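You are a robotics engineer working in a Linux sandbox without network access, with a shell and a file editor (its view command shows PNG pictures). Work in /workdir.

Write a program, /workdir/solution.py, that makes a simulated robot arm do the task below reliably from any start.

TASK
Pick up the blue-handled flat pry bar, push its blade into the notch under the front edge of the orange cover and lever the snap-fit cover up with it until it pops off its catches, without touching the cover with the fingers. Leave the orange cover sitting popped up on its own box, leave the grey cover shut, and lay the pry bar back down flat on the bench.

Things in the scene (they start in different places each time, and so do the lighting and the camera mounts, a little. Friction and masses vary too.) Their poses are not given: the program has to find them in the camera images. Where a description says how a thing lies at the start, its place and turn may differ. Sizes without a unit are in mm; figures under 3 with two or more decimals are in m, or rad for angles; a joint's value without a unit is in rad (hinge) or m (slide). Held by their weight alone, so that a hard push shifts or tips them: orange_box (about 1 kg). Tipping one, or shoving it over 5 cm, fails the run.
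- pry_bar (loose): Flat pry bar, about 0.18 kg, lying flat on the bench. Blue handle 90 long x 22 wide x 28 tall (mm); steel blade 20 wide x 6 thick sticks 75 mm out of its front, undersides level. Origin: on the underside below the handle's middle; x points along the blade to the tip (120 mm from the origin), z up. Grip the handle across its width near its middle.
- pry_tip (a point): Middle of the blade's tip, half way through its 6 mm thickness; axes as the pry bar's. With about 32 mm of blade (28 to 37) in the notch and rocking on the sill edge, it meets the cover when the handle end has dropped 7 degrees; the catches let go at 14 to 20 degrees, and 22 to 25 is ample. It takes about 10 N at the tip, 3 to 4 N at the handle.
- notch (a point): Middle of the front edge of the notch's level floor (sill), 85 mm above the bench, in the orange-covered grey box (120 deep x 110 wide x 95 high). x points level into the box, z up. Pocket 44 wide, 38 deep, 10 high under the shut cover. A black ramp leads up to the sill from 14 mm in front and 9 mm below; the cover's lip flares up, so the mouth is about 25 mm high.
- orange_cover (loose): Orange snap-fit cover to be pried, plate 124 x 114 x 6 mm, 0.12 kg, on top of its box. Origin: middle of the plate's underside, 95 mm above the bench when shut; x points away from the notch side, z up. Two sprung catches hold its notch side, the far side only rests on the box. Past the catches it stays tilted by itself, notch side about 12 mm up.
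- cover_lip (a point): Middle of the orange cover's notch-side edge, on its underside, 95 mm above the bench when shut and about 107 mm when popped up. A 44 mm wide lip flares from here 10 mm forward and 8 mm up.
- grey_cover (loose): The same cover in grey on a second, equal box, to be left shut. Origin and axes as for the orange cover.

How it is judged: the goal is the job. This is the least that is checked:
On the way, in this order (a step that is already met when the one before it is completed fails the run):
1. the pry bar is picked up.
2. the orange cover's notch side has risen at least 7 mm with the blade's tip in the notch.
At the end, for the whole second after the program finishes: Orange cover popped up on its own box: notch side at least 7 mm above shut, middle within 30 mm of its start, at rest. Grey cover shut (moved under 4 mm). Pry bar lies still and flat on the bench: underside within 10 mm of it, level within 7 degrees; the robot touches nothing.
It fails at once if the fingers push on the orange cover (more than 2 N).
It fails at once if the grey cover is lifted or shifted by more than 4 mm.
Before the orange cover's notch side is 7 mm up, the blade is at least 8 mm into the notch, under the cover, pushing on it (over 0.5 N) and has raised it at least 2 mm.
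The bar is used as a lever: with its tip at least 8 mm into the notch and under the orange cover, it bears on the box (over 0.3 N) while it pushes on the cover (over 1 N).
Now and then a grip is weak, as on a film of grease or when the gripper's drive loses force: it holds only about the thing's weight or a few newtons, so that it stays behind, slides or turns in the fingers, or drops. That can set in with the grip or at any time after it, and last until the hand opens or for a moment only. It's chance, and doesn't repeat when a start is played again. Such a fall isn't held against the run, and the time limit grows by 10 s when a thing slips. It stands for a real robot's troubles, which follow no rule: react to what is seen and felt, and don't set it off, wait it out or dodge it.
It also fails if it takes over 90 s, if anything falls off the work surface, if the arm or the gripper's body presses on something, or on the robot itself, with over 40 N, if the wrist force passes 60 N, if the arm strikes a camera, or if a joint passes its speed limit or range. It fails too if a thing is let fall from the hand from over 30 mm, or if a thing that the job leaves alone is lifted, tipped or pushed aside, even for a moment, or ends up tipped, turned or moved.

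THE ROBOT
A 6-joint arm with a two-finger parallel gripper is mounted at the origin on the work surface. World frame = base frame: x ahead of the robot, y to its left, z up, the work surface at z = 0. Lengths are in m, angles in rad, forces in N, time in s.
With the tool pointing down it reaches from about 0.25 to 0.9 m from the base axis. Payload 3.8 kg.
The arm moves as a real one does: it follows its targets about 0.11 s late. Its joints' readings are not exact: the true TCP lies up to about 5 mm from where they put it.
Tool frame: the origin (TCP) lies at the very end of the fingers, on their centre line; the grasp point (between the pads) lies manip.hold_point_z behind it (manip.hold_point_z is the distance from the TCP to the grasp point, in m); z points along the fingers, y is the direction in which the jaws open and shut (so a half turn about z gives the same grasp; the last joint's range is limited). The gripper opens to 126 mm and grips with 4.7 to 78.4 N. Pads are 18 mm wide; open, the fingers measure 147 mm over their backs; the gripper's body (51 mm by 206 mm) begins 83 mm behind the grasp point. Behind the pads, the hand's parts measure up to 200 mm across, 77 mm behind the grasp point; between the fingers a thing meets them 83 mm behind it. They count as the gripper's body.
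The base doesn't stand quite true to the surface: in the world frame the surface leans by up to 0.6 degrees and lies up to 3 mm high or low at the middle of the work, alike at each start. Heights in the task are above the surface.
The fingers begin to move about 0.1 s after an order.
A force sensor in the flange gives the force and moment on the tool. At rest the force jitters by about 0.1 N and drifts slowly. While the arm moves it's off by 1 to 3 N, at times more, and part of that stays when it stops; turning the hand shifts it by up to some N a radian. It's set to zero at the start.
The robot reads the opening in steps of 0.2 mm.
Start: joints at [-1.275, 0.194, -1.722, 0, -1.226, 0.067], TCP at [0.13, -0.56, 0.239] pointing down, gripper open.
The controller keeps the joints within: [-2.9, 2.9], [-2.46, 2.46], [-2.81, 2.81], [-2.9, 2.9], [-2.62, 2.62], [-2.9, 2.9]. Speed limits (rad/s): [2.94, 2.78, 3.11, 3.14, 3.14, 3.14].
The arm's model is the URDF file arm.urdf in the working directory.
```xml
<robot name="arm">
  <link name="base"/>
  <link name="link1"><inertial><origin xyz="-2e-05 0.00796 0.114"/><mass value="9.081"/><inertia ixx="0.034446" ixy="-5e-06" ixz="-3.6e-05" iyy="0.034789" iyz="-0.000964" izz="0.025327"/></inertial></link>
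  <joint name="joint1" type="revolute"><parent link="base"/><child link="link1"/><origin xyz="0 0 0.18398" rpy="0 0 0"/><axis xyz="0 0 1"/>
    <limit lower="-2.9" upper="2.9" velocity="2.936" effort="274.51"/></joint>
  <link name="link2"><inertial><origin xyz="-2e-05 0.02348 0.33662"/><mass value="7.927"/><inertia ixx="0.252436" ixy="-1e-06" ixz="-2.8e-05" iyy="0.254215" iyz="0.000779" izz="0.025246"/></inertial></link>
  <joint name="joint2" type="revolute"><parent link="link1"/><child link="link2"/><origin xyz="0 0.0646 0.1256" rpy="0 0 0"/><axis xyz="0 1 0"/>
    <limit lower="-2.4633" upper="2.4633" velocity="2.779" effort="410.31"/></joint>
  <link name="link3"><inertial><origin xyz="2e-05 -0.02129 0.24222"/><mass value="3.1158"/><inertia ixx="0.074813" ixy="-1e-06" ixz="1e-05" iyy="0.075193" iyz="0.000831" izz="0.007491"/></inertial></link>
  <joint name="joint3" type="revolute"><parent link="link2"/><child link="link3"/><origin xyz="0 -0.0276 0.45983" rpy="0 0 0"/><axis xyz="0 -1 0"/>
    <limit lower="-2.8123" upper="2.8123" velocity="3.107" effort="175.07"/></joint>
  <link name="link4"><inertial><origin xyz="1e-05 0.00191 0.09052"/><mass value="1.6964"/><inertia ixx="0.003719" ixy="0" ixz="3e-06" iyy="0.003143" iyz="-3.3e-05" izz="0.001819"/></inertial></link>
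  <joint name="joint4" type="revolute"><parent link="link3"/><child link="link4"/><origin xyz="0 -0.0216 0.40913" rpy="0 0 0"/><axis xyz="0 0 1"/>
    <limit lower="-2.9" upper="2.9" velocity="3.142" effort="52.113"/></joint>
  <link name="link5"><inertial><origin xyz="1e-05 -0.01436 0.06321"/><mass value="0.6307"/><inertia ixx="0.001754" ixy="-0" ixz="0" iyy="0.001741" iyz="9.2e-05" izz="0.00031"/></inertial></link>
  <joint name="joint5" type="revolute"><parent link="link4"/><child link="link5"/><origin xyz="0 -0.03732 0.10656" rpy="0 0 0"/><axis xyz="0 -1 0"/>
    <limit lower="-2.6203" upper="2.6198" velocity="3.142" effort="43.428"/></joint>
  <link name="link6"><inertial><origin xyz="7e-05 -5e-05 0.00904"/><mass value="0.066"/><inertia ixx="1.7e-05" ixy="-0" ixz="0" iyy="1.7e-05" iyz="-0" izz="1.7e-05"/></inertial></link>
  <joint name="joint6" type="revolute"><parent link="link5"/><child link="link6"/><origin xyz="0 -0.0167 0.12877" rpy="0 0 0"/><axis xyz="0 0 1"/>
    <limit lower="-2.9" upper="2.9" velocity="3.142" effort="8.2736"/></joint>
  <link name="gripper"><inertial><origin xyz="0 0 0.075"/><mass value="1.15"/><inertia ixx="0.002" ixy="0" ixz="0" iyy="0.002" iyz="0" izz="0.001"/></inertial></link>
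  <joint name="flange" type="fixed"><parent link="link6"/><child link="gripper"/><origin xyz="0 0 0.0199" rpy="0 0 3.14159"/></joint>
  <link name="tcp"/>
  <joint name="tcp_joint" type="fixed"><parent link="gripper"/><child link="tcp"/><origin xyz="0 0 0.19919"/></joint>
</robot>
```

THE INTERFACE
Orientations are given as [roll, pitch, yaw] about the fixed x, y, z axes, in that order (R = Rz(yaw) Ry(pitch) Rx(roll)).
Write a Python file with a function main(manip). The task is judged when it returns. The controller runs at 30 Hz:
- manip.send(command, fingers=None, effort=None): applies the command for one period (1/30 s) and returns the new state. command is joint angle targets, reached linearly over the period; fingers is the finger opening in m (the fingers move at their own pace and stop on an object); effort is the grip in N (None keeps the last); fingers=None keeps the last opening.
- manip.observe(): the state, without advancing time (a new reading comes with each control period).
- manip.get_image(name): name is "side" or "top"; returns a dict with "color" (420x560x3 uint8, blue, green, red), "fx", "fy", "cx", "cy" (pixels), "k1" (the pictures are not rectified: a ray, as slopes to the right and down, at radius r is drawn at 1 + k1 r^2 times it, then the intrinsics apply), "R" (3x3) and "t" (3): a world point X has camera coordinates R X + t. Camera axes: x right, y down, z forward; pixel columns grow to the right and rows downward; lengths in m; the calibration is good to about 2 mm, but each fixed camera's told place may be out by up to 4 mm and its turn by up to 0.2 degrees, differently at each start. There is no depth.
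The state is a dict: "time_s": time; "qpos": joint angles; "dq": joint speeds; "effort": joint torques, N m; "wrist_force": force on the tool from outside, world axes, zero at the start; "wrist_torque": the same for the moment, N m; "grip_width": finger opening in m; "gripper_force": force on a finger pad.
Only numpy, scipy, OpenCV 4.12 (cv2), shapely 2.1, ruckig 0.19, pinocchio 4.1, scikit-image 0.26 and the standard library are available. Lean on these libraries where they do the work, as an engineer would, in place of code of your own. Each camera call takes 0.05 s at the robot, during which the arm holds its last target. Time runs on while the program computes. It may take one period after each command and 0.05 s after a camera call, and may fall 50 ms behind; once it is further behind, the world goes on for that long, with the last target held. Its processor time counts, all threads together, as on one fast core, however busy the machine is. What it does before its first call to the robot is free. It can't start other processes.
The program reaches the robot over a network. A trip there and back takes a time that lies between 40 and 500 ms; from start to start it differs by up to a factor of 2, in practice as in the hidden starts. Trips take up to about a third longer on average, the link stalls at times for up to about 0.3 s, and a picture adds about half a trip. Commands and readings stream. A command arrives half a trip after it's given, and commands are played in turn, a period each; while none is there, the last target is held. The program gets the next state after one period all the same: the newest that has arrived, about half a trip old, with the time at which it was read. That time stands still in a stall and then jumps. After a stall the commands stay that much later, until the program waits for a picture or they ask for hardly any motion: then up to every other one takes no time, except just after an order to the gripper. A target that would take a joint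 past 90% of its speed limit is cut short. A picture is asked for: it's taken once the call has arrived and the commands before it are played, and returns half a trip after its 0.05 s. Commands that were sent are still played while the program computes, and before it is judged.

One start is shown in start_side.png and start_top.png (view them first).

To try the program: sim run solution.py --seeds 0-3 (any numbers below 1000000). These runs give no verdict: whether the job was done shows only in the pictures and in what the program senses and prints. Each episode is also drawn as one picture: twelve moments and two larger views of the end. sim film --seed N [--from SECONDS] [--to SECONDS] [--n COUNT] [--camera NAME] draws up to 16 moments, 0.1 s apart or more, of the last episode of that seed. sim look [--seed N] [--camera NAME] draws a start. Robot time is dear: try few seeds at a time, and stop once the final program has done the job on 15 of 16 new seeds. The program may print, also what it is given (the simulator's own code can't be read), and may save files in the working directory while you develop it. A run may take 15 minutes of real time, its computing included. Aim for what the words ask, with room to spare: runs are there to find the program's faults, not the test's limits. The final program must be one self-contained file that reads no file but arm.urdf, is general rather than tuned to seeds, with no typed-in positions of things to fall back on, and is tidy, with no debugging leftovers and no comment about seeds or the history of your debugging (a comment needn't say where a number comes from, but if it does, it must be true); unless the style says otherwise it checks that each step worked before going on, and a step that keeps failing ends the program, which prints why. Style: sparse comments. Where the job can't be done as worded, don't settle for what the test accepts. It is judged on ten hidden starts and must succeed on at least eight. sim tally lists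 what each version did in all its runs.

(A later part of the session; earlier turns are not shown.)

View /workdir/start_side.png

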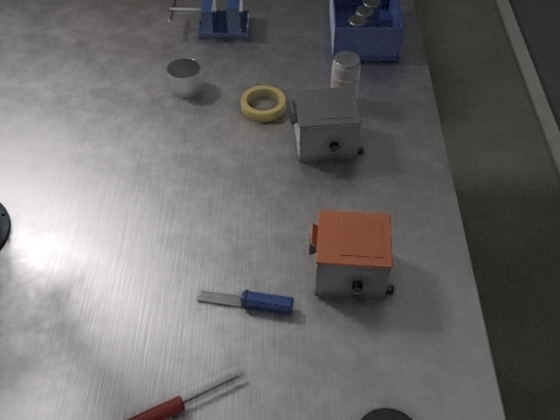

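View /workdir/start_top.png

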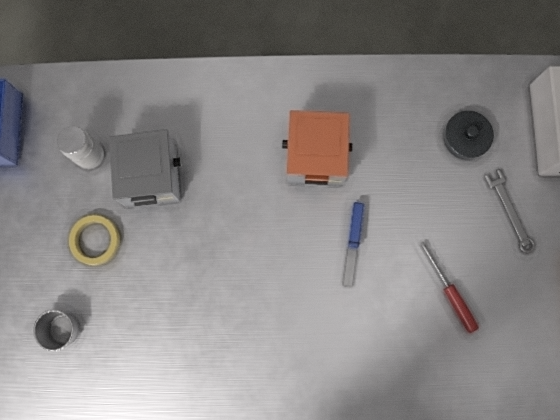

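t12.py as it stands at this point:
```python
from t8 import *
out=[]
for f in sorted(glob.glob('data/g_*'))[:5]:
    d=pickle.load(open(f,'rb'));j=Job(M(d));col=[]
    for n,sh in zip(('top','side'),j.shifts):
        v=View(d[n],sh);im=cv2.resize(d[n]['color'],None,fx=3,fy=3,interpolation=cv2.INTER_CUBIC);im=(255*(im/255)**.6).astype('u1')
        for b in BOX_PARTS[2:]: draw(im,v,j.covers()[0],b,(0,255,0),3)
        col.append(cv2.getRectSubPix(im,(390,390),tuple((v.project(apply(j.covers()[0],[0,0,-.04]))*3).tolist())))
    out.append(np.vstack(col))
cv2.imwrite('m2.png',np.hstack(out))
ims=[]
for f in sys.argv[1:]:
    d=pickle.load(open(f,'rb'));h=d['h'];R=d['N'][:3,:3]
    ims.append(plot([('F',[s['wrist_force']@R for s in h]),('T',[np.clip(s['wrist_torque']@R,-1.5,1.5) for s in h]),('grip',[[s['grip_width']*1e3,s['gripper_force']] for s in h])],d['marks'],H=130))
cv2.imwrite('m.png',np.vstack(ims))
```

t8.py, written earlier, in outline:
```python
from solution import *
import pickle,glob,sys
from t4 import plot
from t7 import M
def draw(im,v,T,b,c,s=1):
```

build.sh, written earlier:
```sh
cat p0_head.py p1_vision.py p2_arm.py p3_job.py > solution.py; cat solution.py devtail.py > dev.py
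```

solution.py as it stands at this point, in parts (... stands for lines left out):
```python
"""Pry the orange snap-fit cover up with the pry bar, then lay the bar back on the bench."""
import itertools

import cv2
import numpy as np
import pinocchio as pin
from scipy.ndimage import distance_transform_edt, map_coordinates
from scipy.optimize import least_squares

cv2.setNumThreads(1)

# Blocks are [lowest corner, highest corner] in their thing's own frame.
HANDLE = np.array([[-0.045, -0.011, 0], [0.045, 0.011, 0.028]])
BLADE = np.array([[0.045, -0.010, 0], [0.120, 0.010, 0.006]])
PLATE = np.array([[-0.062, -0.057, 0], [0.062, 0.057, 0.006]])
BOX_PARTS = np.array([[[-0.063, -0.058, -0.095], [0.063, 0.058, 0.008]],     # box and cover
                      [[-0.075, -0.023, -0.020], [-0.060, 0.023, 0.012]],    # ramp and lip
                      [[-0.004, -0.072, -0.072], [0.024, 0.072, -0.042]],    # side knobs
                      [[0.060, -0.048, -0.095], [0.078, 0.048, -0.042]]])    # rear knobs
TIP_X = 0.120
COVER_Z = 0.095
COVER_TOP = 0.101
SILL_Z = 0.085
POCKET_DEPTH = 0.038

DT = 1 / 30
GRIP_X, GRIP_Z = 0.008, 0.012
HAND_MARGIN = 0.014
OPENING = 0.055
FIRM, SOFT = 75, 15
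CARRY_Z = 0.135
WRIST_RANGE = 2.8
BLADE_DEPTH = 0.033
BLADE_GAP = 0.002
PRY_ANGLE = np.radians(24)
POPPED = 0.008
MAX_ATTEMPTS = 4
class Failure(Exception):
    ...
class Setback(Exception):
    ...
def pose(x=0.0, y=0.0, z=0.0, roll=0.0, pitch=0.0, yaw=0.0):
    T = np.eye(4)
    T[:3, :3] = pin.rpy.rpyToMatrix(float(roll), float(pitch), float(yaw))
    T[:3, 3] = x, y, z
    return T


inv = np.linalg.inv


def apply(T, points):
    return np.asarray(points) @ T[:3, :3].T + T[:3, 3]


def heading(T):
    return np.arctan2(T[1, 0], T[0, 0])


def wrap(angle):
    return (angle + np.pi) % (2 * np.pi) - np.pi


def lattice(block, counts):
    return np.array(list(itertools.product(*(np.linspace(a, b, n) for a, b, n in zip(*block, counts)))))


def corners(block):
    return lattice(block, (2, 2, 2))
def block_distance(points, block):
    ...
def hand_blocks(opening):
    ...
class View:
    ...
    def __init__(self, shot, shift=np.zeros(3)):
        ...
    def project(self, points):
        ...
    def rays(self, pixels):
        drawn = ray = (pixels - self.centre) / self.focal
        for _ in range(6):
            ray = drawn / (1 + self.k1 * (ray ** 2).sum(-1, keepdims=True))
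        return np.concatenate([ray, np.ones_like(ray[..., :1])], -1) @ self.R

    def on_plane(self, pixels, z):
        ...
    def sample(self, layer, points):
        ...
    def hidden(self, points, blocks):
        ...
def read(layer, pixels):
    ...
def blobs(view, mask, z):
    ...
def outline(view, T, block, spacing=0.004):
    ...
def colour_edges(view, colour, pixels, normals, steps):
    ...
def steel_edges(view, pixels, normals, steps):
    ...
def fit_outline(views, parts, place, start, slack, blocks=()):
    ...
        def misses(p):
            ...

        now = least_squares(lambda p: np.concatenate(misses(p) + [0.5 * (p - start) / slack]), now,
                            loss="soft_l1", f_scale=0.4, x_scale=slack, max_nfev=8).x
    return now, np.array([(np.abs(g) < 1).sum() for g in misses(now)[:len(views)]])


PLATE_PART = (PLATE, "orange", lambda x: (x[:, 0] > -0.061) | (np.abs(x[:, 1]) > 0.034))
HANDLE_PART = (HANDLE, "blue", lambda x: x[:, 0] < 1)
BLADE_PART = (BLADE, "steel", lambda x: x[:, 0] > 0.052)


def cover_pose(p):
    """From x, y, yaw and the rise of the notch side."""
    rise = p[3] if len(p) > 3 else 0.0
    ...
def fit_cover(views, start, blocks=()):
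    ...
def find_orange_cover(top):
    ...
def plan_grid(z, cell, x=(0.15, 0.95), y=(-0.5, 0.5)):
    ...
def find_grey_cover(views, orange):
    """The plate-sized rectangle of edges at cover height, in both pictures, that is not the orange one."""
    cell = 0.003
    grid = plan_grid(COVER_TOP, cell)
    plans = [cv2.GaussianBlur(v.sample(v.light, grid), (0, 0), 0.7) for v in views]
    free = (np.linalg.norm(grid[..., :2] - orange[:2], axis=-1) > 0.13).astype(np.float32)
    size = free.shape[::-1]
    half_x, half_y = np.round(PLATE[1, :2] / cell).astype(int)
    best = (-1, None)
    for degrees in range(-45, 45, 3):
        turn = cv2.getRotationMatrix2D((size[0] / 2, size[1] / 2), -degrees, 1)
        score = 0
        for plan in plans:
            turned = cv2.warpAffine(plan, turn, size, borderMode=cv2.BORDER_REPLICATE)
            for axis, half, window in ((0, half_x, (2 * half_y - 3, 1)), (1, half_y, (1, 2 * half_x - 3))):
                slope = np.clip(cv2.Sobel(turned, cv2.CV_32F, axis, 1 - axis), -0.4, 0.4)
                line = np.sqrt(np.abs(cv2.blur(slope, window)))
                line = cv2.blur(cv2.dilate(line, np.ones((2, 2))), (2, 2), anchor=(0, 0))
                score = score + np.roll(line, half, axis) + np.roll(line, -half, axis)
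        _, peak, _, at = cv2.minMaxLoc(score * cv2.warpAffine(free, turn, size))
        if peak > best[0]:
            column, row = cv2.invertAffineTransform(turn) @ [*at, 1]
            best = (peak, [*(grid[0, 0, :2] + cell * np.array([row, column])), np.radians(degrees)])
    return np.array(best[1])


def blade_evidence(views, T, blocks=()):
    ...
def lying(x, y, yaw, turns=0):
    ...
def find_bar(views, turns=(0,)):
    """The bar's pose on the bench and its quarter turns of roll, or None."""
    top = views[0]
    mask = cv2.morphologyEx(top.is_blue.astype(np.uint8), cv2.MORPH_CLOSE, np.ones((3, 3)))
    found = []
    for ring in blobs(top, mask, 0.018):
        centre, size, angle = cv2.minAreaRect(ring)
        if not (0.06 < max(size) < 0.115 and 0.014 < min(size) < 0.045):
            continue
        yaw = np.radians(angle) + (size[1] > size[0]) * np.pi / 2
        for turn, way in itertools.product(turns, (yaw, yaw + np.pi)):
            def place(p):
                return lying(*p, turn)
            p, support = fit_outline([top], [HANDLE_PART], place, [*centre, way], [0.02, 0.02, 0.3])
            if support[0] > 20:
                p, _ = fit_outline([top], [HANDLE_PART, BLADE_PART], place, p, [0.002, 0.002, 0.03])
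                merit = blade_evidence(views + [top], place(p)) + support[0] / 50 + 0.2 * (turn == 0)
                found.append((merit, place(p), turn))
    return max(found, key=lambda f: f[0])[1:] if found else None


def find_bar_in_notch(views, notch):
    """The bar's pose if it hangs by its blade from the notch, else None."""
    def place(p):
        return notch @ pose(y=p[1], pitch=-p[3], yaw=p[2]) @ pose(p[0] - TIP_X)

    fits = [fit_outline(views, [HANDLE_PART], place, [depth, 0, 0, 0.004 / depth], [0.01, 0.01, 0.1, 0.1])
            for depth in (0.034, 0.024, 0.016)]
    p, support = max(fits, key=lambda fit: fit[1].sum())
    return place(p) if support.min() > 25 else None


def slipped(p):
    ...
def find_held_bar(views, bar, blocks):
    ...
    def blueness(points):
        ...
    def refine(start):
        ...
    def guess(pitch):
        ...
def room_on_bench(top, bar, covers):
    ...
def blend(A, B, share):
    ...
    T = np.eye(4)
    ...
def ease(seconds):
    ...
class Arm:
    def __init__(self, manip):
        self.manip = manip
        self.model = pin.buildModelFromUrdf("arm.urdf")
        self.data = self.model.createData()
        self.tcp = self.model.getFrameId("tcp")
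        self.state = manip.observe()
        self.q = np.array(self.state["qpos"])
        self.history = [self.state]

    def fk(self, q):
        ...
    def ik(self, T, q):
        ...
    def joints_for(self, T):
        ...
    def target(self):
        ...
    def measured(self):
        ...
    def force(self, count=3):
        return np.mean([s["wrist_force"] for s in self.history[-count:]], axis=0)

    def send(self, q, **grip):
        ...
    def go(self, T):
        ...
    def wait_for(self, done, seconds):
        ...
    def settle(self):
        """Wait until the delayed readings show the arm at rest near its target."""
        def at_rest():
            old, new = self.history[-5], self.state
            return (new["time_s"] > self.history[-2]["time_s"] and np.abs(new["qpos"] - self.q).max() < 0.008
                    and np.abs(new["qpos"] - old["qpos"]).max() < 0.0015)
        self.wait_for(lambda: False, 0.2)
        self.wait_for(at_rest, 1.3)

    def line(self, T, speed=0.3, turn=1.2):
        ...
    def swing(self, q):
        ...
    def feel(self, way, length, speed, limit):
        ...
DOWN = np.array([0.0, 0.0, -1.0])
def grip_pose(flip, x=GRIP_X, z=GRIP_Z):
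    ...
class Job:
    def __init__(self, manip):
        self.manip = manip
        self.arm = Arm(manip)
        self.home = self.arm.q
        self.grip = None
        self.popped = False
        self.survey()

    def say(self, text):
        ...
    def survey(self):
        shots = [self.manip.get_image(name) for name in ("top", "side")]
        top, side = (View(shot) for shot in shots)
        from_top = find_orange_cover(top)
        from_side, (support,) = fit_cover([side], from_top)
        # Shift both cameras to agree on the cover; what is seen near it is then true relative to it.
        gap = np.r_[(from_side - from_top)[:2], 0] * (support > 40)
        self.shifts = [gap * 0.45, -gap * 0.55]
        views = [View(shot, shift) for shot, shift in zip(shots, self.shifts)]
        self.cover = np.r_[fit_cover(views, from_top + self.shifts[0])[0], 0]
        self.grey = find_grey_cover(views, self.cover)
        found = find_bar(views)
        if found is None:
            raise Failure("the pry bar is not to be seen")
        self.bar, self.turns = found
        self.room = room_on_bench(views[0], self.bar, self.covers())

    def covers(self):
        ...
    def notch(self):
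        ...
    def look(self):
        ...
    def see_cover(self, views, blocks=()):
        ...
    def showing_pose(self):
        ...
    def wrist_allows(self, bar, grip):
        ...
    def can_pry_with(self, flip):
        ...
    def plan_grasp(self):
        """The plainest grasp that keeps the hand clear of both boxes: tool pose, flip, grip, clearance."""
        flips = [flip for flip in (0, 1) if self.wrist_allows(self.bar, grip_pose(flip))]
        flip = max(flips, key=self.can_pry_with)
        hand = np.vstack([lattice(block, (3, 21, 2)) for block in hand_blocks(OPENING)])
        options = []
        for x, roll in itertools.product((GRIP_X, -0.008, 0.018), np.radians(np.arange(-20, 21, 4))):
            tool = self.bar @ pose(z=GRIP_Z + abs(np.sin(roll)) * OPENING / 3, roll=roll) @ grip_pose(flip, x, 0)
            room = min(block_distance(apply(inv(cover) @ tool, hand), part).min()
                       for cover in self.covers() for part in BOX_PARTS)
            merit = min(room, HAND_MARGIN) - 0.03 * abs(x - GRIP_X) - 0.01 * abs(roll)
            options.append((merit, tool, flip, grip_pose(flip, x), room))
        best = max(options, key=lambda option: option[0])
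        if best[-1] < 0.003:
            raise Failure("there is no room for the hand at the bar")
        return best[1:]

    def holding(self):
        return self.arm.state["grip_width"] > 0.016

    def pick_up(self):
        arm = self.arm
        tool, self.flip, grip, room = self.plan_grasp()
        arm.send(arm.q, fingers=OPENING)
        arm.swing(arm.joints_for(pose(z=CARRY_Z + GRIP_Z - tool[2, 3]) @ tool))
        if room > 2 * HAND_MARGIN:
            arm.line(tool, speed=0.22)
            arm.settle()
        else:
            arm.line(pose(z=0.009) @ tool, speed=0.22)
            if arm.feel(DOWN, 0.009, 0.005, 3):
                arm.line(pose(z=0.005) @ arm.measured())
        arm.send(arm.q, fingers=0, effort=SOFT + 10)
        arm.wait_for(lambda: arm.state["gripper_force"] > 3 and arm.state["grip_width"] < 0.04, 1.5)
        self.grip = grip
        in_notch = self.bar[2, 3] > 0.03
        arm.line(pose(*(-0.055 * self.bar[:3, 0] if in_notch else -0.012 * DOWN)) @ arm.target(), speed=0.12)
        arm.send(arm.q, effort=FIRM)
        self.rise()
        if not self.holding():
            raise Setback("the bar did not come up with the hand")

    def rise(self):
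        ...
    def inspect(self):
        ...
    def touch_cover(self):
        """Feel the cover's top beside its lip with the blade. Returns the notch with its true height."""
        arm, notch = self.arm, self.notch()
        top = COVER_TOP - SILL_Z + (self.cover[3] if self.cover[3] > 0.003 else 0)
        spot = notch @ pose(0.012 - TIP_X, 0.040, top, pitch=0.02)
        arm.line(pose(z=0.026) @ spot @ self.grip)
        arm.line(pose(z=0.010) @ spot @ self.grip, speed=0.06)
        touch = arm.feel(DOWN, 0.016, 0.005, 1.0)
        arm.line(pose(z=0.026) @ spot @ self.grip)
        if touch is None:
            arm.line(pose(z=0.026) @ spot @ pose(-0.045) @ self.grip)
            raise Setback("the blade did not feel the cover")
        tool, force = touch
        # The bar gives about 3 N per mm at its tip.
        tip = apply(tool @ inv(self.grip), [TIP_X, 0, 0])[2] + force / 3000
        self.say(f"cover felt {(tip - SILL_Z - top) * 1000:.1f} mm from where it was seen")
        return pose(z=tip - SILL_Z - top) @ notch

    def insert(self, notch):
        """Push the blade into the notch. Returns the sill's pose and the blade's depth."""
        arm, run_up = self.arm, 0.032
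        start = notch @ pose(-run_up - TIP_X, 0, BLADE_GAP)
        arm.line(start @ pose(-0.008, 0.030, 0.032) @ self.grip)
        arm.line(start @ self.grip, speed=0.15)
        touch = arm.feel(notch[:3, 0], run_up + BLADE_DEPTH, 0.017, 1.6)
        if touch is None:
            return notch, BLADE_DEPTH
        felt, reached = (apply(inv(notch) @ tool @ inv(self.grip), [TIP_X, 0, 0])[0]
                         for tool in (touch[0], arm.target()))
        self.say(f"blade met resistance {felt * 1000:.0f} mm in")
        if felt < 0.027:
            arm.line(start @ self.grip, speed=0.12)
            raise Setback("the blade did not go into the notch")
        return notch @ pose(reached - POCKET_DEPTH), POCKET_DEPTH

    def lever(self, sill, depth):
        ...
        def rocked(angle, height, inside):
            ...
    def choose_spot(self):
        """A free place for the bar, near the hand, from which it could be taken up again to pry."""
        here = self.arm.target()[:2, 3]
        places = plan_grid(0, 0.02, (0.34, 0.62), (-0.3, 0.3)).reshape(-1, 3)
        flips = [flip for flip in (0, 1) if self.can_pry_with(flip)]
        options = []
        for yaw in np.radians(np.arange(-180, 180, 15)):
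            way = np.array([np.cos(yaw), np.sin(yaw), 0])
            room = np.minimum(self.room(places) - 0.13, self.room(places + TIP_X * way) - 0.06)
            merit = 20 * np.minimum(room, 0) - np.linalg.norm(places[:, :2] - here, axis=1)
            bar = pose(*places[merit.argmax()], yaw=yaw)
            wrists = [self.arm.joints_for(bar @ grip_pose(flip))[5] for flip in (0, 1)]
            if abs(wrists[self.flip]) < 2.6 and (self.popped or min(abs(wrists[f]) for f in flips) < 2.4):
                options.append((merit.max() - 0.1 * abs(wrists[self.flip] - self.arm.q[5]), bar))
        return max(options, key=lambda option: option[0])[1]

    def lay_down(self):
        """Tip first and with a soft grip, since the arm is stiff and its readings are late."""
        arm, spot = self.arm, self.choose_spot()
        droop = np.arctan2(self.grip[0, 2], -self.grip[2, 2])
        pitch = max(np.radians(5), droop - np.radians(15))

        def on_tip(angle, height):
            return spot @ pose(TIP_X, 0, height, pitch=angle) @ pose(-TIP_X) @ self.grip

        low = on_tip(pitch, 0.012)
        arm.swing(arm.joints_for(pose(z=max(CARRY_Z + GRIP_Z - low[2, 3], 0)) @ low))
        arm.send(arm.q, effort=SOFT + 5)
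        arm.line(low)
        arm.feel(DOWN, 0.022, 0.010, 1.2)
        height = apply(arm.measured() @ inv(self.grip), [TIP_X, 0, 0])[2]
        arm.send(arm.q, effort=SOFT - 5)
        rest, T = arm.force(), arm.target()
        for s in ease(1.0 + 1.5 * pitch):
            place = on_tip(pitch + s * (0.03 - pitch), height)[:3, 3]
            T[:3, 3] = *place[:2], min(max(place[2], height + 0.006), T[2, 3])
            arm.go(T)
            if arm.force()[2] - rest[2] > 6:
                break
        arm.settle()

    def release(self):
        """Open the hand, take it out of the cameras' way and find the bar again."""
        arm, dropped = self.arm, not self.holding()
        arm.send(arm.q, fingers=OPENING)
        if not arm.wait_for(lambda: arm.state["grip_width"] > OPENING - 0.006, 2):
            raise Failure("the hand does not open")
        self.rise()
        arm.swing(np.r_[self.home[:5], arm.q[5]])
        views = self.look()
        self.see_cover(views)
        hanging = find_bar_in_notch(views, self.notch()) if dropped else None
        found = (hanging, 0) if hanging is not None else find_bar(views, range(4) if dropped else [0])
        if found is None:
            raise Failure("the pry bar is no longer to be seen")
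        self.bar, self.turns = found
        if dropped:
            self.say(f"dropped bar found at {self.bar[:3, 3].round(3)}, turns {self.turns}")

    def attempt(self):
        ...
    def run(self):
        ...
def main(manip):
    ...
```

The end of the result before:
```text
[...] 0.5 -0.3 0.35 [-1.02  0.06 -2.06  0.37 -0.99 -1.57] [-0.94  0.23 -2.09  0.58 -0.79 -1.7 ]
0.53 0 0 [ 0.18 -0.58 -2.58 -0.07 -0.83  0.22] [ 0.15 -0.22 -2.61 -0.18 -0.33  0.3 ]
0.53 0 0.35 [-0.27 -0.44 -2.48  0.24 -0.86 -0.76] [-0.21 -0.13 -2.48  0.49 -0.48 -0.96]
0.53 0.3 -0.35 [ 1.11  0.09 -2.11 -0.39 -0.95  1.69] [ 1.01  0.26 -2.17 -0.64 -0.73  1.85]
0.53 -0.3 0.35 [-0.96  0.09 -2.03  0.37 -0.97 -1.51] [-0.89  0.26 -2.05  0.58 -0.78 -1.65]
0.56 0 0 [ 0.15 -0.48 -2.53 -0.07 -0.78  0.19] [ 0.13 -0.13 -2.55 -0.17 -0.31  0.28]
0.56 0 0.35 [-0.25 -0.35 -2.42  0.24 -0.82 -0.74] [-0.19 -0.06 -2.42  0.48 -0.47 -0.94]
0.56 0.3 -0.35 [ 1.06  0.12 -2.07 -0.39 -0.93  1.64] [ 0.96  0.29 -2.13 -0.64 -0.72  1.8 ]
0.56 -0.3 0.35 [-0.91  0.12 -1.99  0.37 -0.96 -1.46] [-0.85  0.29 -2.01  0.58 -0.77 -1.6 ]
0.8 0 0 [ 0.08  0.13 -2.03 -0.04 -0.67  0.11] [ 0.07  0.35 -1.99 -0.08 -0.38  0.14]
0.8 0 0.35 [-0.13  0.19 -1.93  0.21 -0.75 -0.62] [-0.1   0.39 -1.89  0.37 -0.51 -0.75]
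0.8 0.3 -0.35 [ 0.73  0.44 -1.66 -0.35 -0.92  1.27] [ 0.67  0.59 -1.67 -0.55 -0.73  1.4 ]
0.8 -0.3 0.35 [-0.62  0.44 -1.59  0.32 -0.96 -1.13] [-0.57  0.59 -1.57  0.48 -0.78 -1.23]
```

```bash
cd /workdir; python3 - <<'E'
s=open('p1_vision.py').read()
a=s.index('def lying');b=s.index('def find_bar_in_notch')
s=s[:a]+'''def find_bar(views):
    """The pose of the bar lying on the bench, or None."""
    def place(p):
        return pose(p[0], p[1], yaw=p[2])

    top, found = views[0], []
    mask = cv2.morphologyEx(top.is_blue.astype(np.uint8), cv2.MORPH_CLOSE, np.ones((3, 3)))
    for ring in blobs(top, mask, 0.018):
        centre, size, angle = cv2.minAreaRect(ring)
        if not (0.06 < max(size) < 0.115 and 0.014 < min(size) < 0.045):
            continue
        yaw = np.radians(angle) + (size[1] > size[0]) * np.pi / 2
        for way in (yaw, yaw + np.pi):
            p, (support,) = fit_outline([top], [HANDLE_PART], place, [*centre, way], [0.02, 0.02, 0.3])
            if support > 20:
                p, _ = fit_outline([top], [HANDLE_PART, BLADE_PART], place, p, [0.002, 0.002, 0.03])
                found.append((blade_evidence(views + [top], place(p)) + support / 50, place(p)))
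    return best(found) if found else None


'''+s[b:]
s=s.replace('''    best = (-1, None)
    for degrees''','''    found = []
    for degrees''').replace('''        if peak > best[0]:
            column, row = cv2.invertAffineTransform(turn) @ [*at, 1]
            best = (peak, [*(grid[0, 0, :2] + cell * np.array([row, column])), np.radians(degrees)])
    return np.array(best[1])
''','''        column, row = cv2.invertAffineTransform(turn) @ [*at, 1]
        found.append((peak, np.r_[grid[0, 0, :2] + cell * np.array([row, column]), np.radians(degrees)]))
    return best(found)
''').replace('lambda x: x[:, 0] < 1)','lambda x: np.ones(len(x), bool))')
open('p1_vision.py','w').write(s)

s=open('p0_head.py').read()
s=s.replace("import itertools\n","import itertools\nfrom collections import deque\n").replace("FIRM, SOFT = 75, 15","FIRM, LIGHT, LOOSE = 75, 22, 10")
s=s.replace("def lattice",'''def best(options):
    """Of (merit, thing) pairs, the thing with the highest merit."""
    return max(options, key=lambda option: option[0])[1]


def lattice''').replace('''

inv = np.linalg.inv

''','\n').replace("import pinocchio as pin\n","import pinocchio as pin\nfrom numpy.linalg import inv\n")
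open('p0_head.py','w').write(s)

s=open('p2_arm.py').read()
s=s.replace("self.history = [self.state]","self.history = deque([self.state] * 5, maxlen=5)").replace("self.history[-count:]]","list(self.history)[-count:]]")
s=s.replace('''        self.wait_for(lambda: False, 0.2)
''','''
        for _ in range(6):
            self.send(self.q)
''')
open('p2_arm.py','w').write(s)

s=open('p3_job.py').read()
s=s.replace('''        found = find_bar(views)
        if found is None:
            raise Failure("the pry bar is not to be seen")
        self.bar, self.turns = found
''','''        self.bar = find_bar(views)
        if self.bar is None:
            raise Failure("the pry bar is not to be seen")
''').replace("self.grip = None\n        self.popped","self.grip = self.flip = None\n        self.popped")
s=s.replace('''            options.append((merit, tool, flip, grip_pose(flip, x), room))
        best = max(options, key=lambda option: option[0])
        if best[-1] < 0.003:
            raise Failure("there is no room for the hand at the bar")
        return best[1:]
''','''            if room > 0.002:
                options.append((merit, (tool, flip, grip_pose(flip, x), room)))
        if not options:
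            raise Failure("there is no room for the hand at the bar")
        return best(options)
''').replace("return max(options, key=lambda option: option[0])[1]","return best(options)")
s=s.replace('''        return self.arm.state["grip_width"] > 0.016
''','''        return 0.016 < self.arm.state["grip_width"] < 0.04

    def holding_firmly(self):
        return self.holding() and self.arm.state["gripper_force"] > 0.6 * FIRM

    def open_hand(self):
        arm = self.arm
        arm.send(arm.q, fingers=OPENING)
        if not arm.wait_for(lambda: arm.state["grip_width"] > OPENING - 0.006, 2):
            raise Failure("the hand does not open")
''')
a=s.index('        arm.send(arm.q, fingers=0, effort');b=s.index('    def rise')
s=s[:a]+'''        arm.send(arm.q, fingers=0, effort=LIGHT)
        arm.wait_for(lambda: self.holding() and arm.state["gripper_force"] > 3, 1.5)
        # A light grip lets the bar square itself in the fingers as it leaves the bench.
        start, in_notch = arm.target(), self.bar[2, 3] > 0.03
        if not in_notch:
            arm.line(pose(z=0.012) @ start, speed=0.12)
        arm.send(arm.q, effort=FIRM)
        if not arm.wait_for(self.holding_firmly, 1):
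            if self.holding():
                arm.line(pose(z=0.003) @ start, speed=0.05)
            self.open_hand()
            raise Setback("the fingers have no firm hold of the bar")
        if in_notch:
            arm.line(pose(*-0.06 * self.bar[:3, 0]) @ start, speed=0.12)
        self.rise()
        if not self.holding():
            raise Setback("the bar did not come up with the hand")
        if arm.state["grip_width"] > 0.0235:
            raise Setback("the bar is askew or on its side between the fingers")

'''+s[b:]
s=s.replace("tool, self.flip, grip, room = self.plan_grasp()","tool, self.flip, self.grip, room = self.plan_grasp()")
s=s.replace("pose(z=0.010) @ spot","pose(z=0.012) @ spot").replace("arm.feel(DOWN, 0.016, 0.005","arm.feel(DOWN, 0.018, 0.005")
s=s.replace('''        touch = arm.feel(notch[:3, 0]''','''        if not self.holding_firmly():
            raise Setback("the grip has gone weak")
        touch = arm.feel(notch[:3, 0]''')
s=s.replace("effort=SOFT + 5","effort=LIGHT").replace("effort=SOFT - 5","effort=LOOSE")
a=s.index('    def release(');b=s.index('def main(')
s=s[:a]+'''    def let_go(self):
        """Open the hand, take it out of the cameras' way and find the bar again."""
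        arm, lost = self.arm, not self.holding()
        self.open_hand()
        self.rise()
        arm.swing(np.r_[self.home[:5], arm.q[5]])
        views = self.look()
        self.see_cover(views)
        self.bar = find_bar_in_notch(views, self.notch()) if lost else None
        if self.bar is None:
            self.bar = find_bar(views)
        if self.bar is None:
            raise Failure("the pry bar is not to be seen lying on the bench")

    def attempt(self):
        self.pick_up()
        if not self.can_pry_with(self.flip):
            raise Setback("the wrist cannot turn the bar to the notch from this grip")
        slip = self.inspect()
        if self.popped:
            return
        if abs(slip[3]) > np.radians(8) or np.abs(slip[:3]).max() > 0.022 or not self.holding_firmly():
            raise Setback("the bar is slipping in the hand")
        try:
            self.lever(*self.insert(self.touch_cover()))
        except Setback as setback:
            self.say(setback)
        self.inspect()
        if not self.popped:
            raise Setback("the cover has not popped up")

    def run(self):
        for _ in range(MAX_ATTEMPTS):
            try:
                self.attempt()
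            except Setback as setback:
                self.say(setback)
            if self.holding():
                self.lay_down()
            laid_flat = self.holding() and self.arm.state["grip_width"] < 0.0235
            self.let_go()
            if self.popped and laid_flat:
                self.say(f"done: cover {self.cover[3] * 1000:.1f} mm up, bar laid on the bench")
                return
        raise Failure(f"the job is not done after {MAX_ATTEMPTS} attempts")


'''+s[b:]
open('p3_job.py','w').write(s)
s=open('devtail.py').read().replace("release","let_go");open('devtail.py','w').write(s)
E
sh build.sh
inj(){ cat solution.py > inj_$1.py; cat >> inj_$1.py; cat devtail.py >> inj_$1.py; }
inj restage <<'E'
WRIST_RANGE = 2.2
E
inj notch <<'E'
_l = Job.lever
def lever(self, sill, depth, n=[0]):
    n[0] += 1
    if n[0] > 1: return _l(self, sill, depth)
    arm = self.arm
    arm.line(sill @ pose(pitch=-0.1) @ pose(depth - TIP_X) @ self.grip); arm.settle()
    self.open_hand(); self.rise(); arm.send(arm.q, fingers=0); arm.wait_for(lambda: False, .6)
Job.lever = lever
E
inj droop <<'E'
_p = Job.pick_up
def pick(self, n=[0]):
    n[0] += 1
    if n[0] > 1: return _p(self)
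    keep = self.bar; self.bar = self.bar @ pose(-0.035); _p(self); self.bar = keep
    self.arm.send(self.arm.q, effort=4.7); self.arm.wait_for(lambda: False, 1.5); self.arm.send(self.arm.q, effort=FIRM)
Job.pick_up = pick
E
sim run dev.py --seeds 58 ; sim run inj_restage.py --seeds 44; sim run inj_notch.py --seeds 104;  sim run inj_droop.py --seeds 105
```

```text
seed 58: ran (75.78 s, 1.07 s of it while the program computed)
  peaks (forces smoothed over 0.04 s; joint_speed as a share of its limit): {'wrist_N': 9.09, 'joint_speed': 0.71}
  printed:
    data/r_1799214854616795707.pkl
      8.6 s  the fingers have no firm hold of the bar
     19.2 s  the wrist cannot turn the bar to the notch from this grip
     35.1 s  the fingers have no firm hold of the bar
     46.8 s  bar in hand off by [-7.7 -1.1  0.7] mm, 0.8 deg; cover -0.2 mm up
     51.8 s  cover felt 1.0 mm from where it was seen
     60.8 s  levered to 24 deg with up to 9.4 N
     64.4 s  bar in hand off by [-8.5 -1.4  0.3] mm, 2.0 deg; cover 10.8 mm up
     73.8 s  done: cover 11.0 mm up, bar laid on the bench
seed 58 drawn, picture: /workdir/pics/film_36_58.png
1 run
seed 44: ran (62.63 s, 0.23 s of it while the program computed)
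  peaks (forces smoothed over 0.04 s; joint_speed as a share of its limit): {'wrist_N': 17.44, 'joint_speed': 0.5}
  printed:
    data/r_1799214930034939732.pkl
      6.2 s  the wrist cannot turn the bar to the notch from this grip
     21.3 s  the wrist cannot turn the bar to the notch from this grip
     36.3 s  the wrist cannot turn the bar to the notch from this grip
     51.2 s  the wrist cannot turn the bar to the notch from this grip
    Stopped: the job is not done after 4 attempts
seed 44 drawn, picture: /workdir/pics/film_37_44.png
1 run
seed 104: ran (62.78 s, 1.49 s of it while the program computed)
  peaks (forces smoothed over 0.04 s; joint_speed as a share of its limit): {'wrist_N': 6.6, 'joint_speed': 0.71}
  printed:
    data/r_1799214982693810473.pkl
      8.3 s  bar in hand off by [-5.5 -3.3  2.3] mm, -0.6 deg; cover 0.1 mm up
     12.6 s  cover felt 4.9 mm from where it was seen
     22.5 s  the bar is not seen in the hand
     34.1 s  bar in hand off by [ 0.6 -0.2 -0.3] mm, -2.1 deg; cover 0.1 mm up
     38.2 s  cover felt 7.2 mm from where it was seen
     47.3 s  levered to 24 deg with up to 4.2 N
     51.0 s  bar in hand off by [-0.3 -0.3 -1.8] mm, -2.7 deg; cover 11.3 mm up
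     60.7 s  done: cover 11.3 mm up, bar laid on the bench
seed 104 drawn, picture: /workdir/pics/film_38_104.png
1 run
seed 105: ran (59.17 s, 1.5 s of it while the program computed)
  peaks (forces smoothed over 0.04 s; joint_speed as a share of its limit): {'wrist_N': 6.57, 'joint_speed': 0.7}
  printed:
    data/r_1799215043910351364.pkl
      9.7 s  bar in hand off by [ 14.9   0.6 -28.6] mm, 54.2 deg; cover 0.2 mm up
      9.7 s  the bar is slipping in the hand
     28.2 s  bar in hand off by [-2.   0.  -0.2] mm, 0.6 deg; cover 0.2 mm up
     33.6 s  cover felt -0.6 mm from where it was seen
     42.7 s  levered to 24 deg with up to 7.3 N
     46.4 s  bar in hand off by [-1.8  0.2 -2.1] mm, 1.1 deg; cover 11.4 mm up
     57.1 s  done: cover 11.5 mm up, bar laid on the bench
seed 105 drawn, picture: /workdir/pics/film_39_105.png
1 run
```

```bash
cd /workdir; python3 t12.py data/r_1799214854616795707.pkl data/r_1799214982693810473.pkl data/r_1799215043910351364.pkl; cat > t14.py <<'E'
from t8 import *
d=pickle.load(open(sys.argv[1],'rb'))
for lo,hi in eval(sys.argv[2]):
  for s in [s for s in d['h'] if lo<s['time_s']<hi][::3]: print(round(s['time_s'],2),a.fk(s['qpos'])[:3,3],round(s['grip_width'],4),round(s['gripper_force'],1),s['wrist_force'].round(1))
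  print()
E
python3 t14.py data/r_1799214854616795707.pkl "[(5.5,8.6),(32.3,35.2)]"
```

View /workdir/m.png

View /workdir/pics/film_36_58.png

```text
5.51 [0.5932 0.0748 0.02  ] 0.055 0.0 [6.5 7.7 0.3]
5.6 [0.5932 0.0747 0.0196] 0.055 0.0 [6.7 8.  0.3]
5.71 [0.5933 0.0751 0.0191] 0.055 0.0 [6.2 7.7 0.3]
5.81 [0.5933 0.075  0.0186] 0.055 0.0 [6.2 7.7 0.3]
5.91 [0.5934 0.0749 0.0181] 0.055 0.0 [5.9 7.4 0.5]
6.0 [0.5934 0.0749 0.0177] 0.055 0.0 [6.4 7.5 0.4]
6.11 [0.5934 0.0748 0.0172] 0.055 0.0 [6.2 7.8 0.7]
6.2 [0.593  0.0748 0.0169] 0.055 0.0 [6.2 7.9 0.8]
6.29 [0.5927 0.0748 0.0167] 0.055 0.0 [6.1 7.6 0.9]
6.4 [0.5927 0.0751 0.0168] 0.055 0.0 [6.4 7.8 0.9]
6.51 [0.5927 0.075  0.0168] 0.0533 0.0 [6.4 7.5 0.6]
6.61 [0.5928 0.0746 0.0168] 0.0359 0.0 [6.2 7.8 0.8]
6.7 [0.5928 0.0746 0.0168] 0.0239 20.9 [6.3 8.1 2. ]
6.81 [0.5928 0.0745 0.0168] 0.0239 20.9 [6.2 8.2 1.9]
6.9 [0.5927 0.0746 0.0168] 0.022 6.4 [5.5 7.4 0.9]
6.99 [0.5928 0.0746 0.0168] 0.022 4.5 [6.1 7.7 0.8]
7.11 [0.5923 0.0749 0.0184] 0.022 4.5 [ 6.9  7.5 -0.7]
7.21 [0.5916 0.0757 0.024 ] 0.022 4.5 [ 6.6  7.6 -0.3]
7.29 [0.5921 0.0751 0.0268] 0.022 4.5 [ 6.1  7.8 -0.2]
7.41 [0.5919 0.0747 0.0276] 0.022 4.5 [ 6.3  7.9 -0.3]
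7.49 [0.5917 0.0745 0.0275] 0.022 4.5 [6.4 8.4 0.1]
7.61 [0.5915 0.0743 0.0275] 0.022 4.5 [6.3 8.  0.7]
7.69 [0.5915 0.0742 0.0275] 0.022 4.5 [6.4 8.2 0.4]
7.78 [0.5914 0.0742 0.0277] 0.0218 4.5 [6.5 7.8 0.3]
7.88 [0.5922 0.0742 0.0285] 0.0218 4.4 [6.1 8.  0.3]
8.0 [0.5931 0.0741 0.0292] 0.0023 0.0 [ 6.3  7.6 -0. ]
8.11 [0.5932 0.0741 0.0292] 0.0004 0.1 [6.2 8.3 0.3]
8.21 [0.5932 0.0741 0.0292] 0.0004 0.1 [6.3 7.8 0.4]
8.29 [0.5932 0.0741 0.0292] 0.0004 0.1 [6.5 8.  0.1]
8.4 [0.5932 0.0741 0.0292] 0.016 0.0 [6.2 7.9 0.2]
8.51 [0.5932 0.0741 0.0292] 0.0395 0.0 [6.2 7.6 0.1]

32.32 [ 0.456  -0.012   0.0127] 0.055 0.0 [-6.8  0.5 -0. ]
32.41 [ 0.4565 -0.012   0.0124] 0.055 0.0 [-6.9  0.5  0.8]
32.52 [ 0.4565 -0.012   0.0124] 0.055 0.0 [-7.1  0.6  0.4]
32.62 [ 0.4566 -0.012   0.0124] 0.055 0.0 [-7.   0.5  0.2]
32.67 [ 0.4566 -0.012   0.0124] 0.055 0.0 [-6.8  0.5  0.2]
32.83 [ 0.4566 -0.012   0.0124] 0.0474 0.0 [-7.1  0.5  0.2]
32.92 [ 0.4566 -0.012   0.0124] 0.0288 0.0 [-6.9  0.4  0.4]
33.03 [ 0.4566 -0.0116  0.0124] 0.0218 22.0 [-6.8  0.3  0.5]
33.12 [ 0.4566 -0.0115  0.0124] 0.0218 22.0 [-6.8  0.2  0.4]
33.22 [ 0.4566 -0.0115  0.0124] 0.022 3.5 [-6.8  0.2  0.3]
33.33 [ 0.4566 -0.0115  0.0124] 0.022 3.2 [-7.  -0.1  0.4]
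33.43 [ 0.4559 -0.0115  0.0129] 0.022 3.2 [-5.1  0.5  0.1]
33.52 [ 0.4535 -0.0117  0.0166] 0.022 3.2 [-6.5 -0.   0.4]
33.62 [ 0.4541 -0.0116  0.0213] 0.022 3.2 [-6.   1.   0.1]
33.72 [ 0.4542 -0.0116  0.0223] 0.022 3.2 [-6.1  0.6 -0.2]
33.83 [ 0.4541 -0.0116  0.0224] 0.022 3.2 [-6.9  0.6 -0.5]
33.92 [ 0.455  -0.0116  0.0229] 0.022 3.2 [-7.1  0.4  0.3]
34.0 [ 0.4555 -0.0115  0.0232] 0.022 3.2 [-7.1  0.7 -0. ]
34.12 [ 0.4558 -0.0115  0.0234] 0.022 3.2 [-7.   0.5  0.1]
34.22 [ 0.4561 -0.0115  0.0237] 0.022 3.2 [-7.   0.7  0.1]
34.33 [ 0.4564 -0.0115  0.0241] 0.022 3.2 [-6.9  0.7 -0.3]
34.42 [ 0.4564 -0.0115  0.0242] 0.022 3.2 [-6.8  0.5  0.1]
34.53 [ 0.4565 -0.0115  0.0242] 0.022 3.2 [-6.8  0.5 -0.5]
34.61 [ 0.4565 -0.0115  0.0242] 0.022 3.2 [-7.   0.3 -0.2]
34.73 [ 0.4566 -0.0115  0.024 ] 0.022 3.2 [-7.5  0.6  1. ]
34.83 [ 0.4584 -0.0114  0.0216] 0.022 3.2 [-7.3  1.   1.3]
34.93 [ 0.4583 -0.0114  0.0178] 0.0223 0.0 [-6.6  0.3  0.8]
35.02 [ 0.4579 -0.0114  0.0165] 0.0359 0.0 [-6.7  1.   1. ]
35.12 [ 0.4581 -0.0114  0.0163] 0.0514 0.0 [-6.8  0.8  1. ]
```

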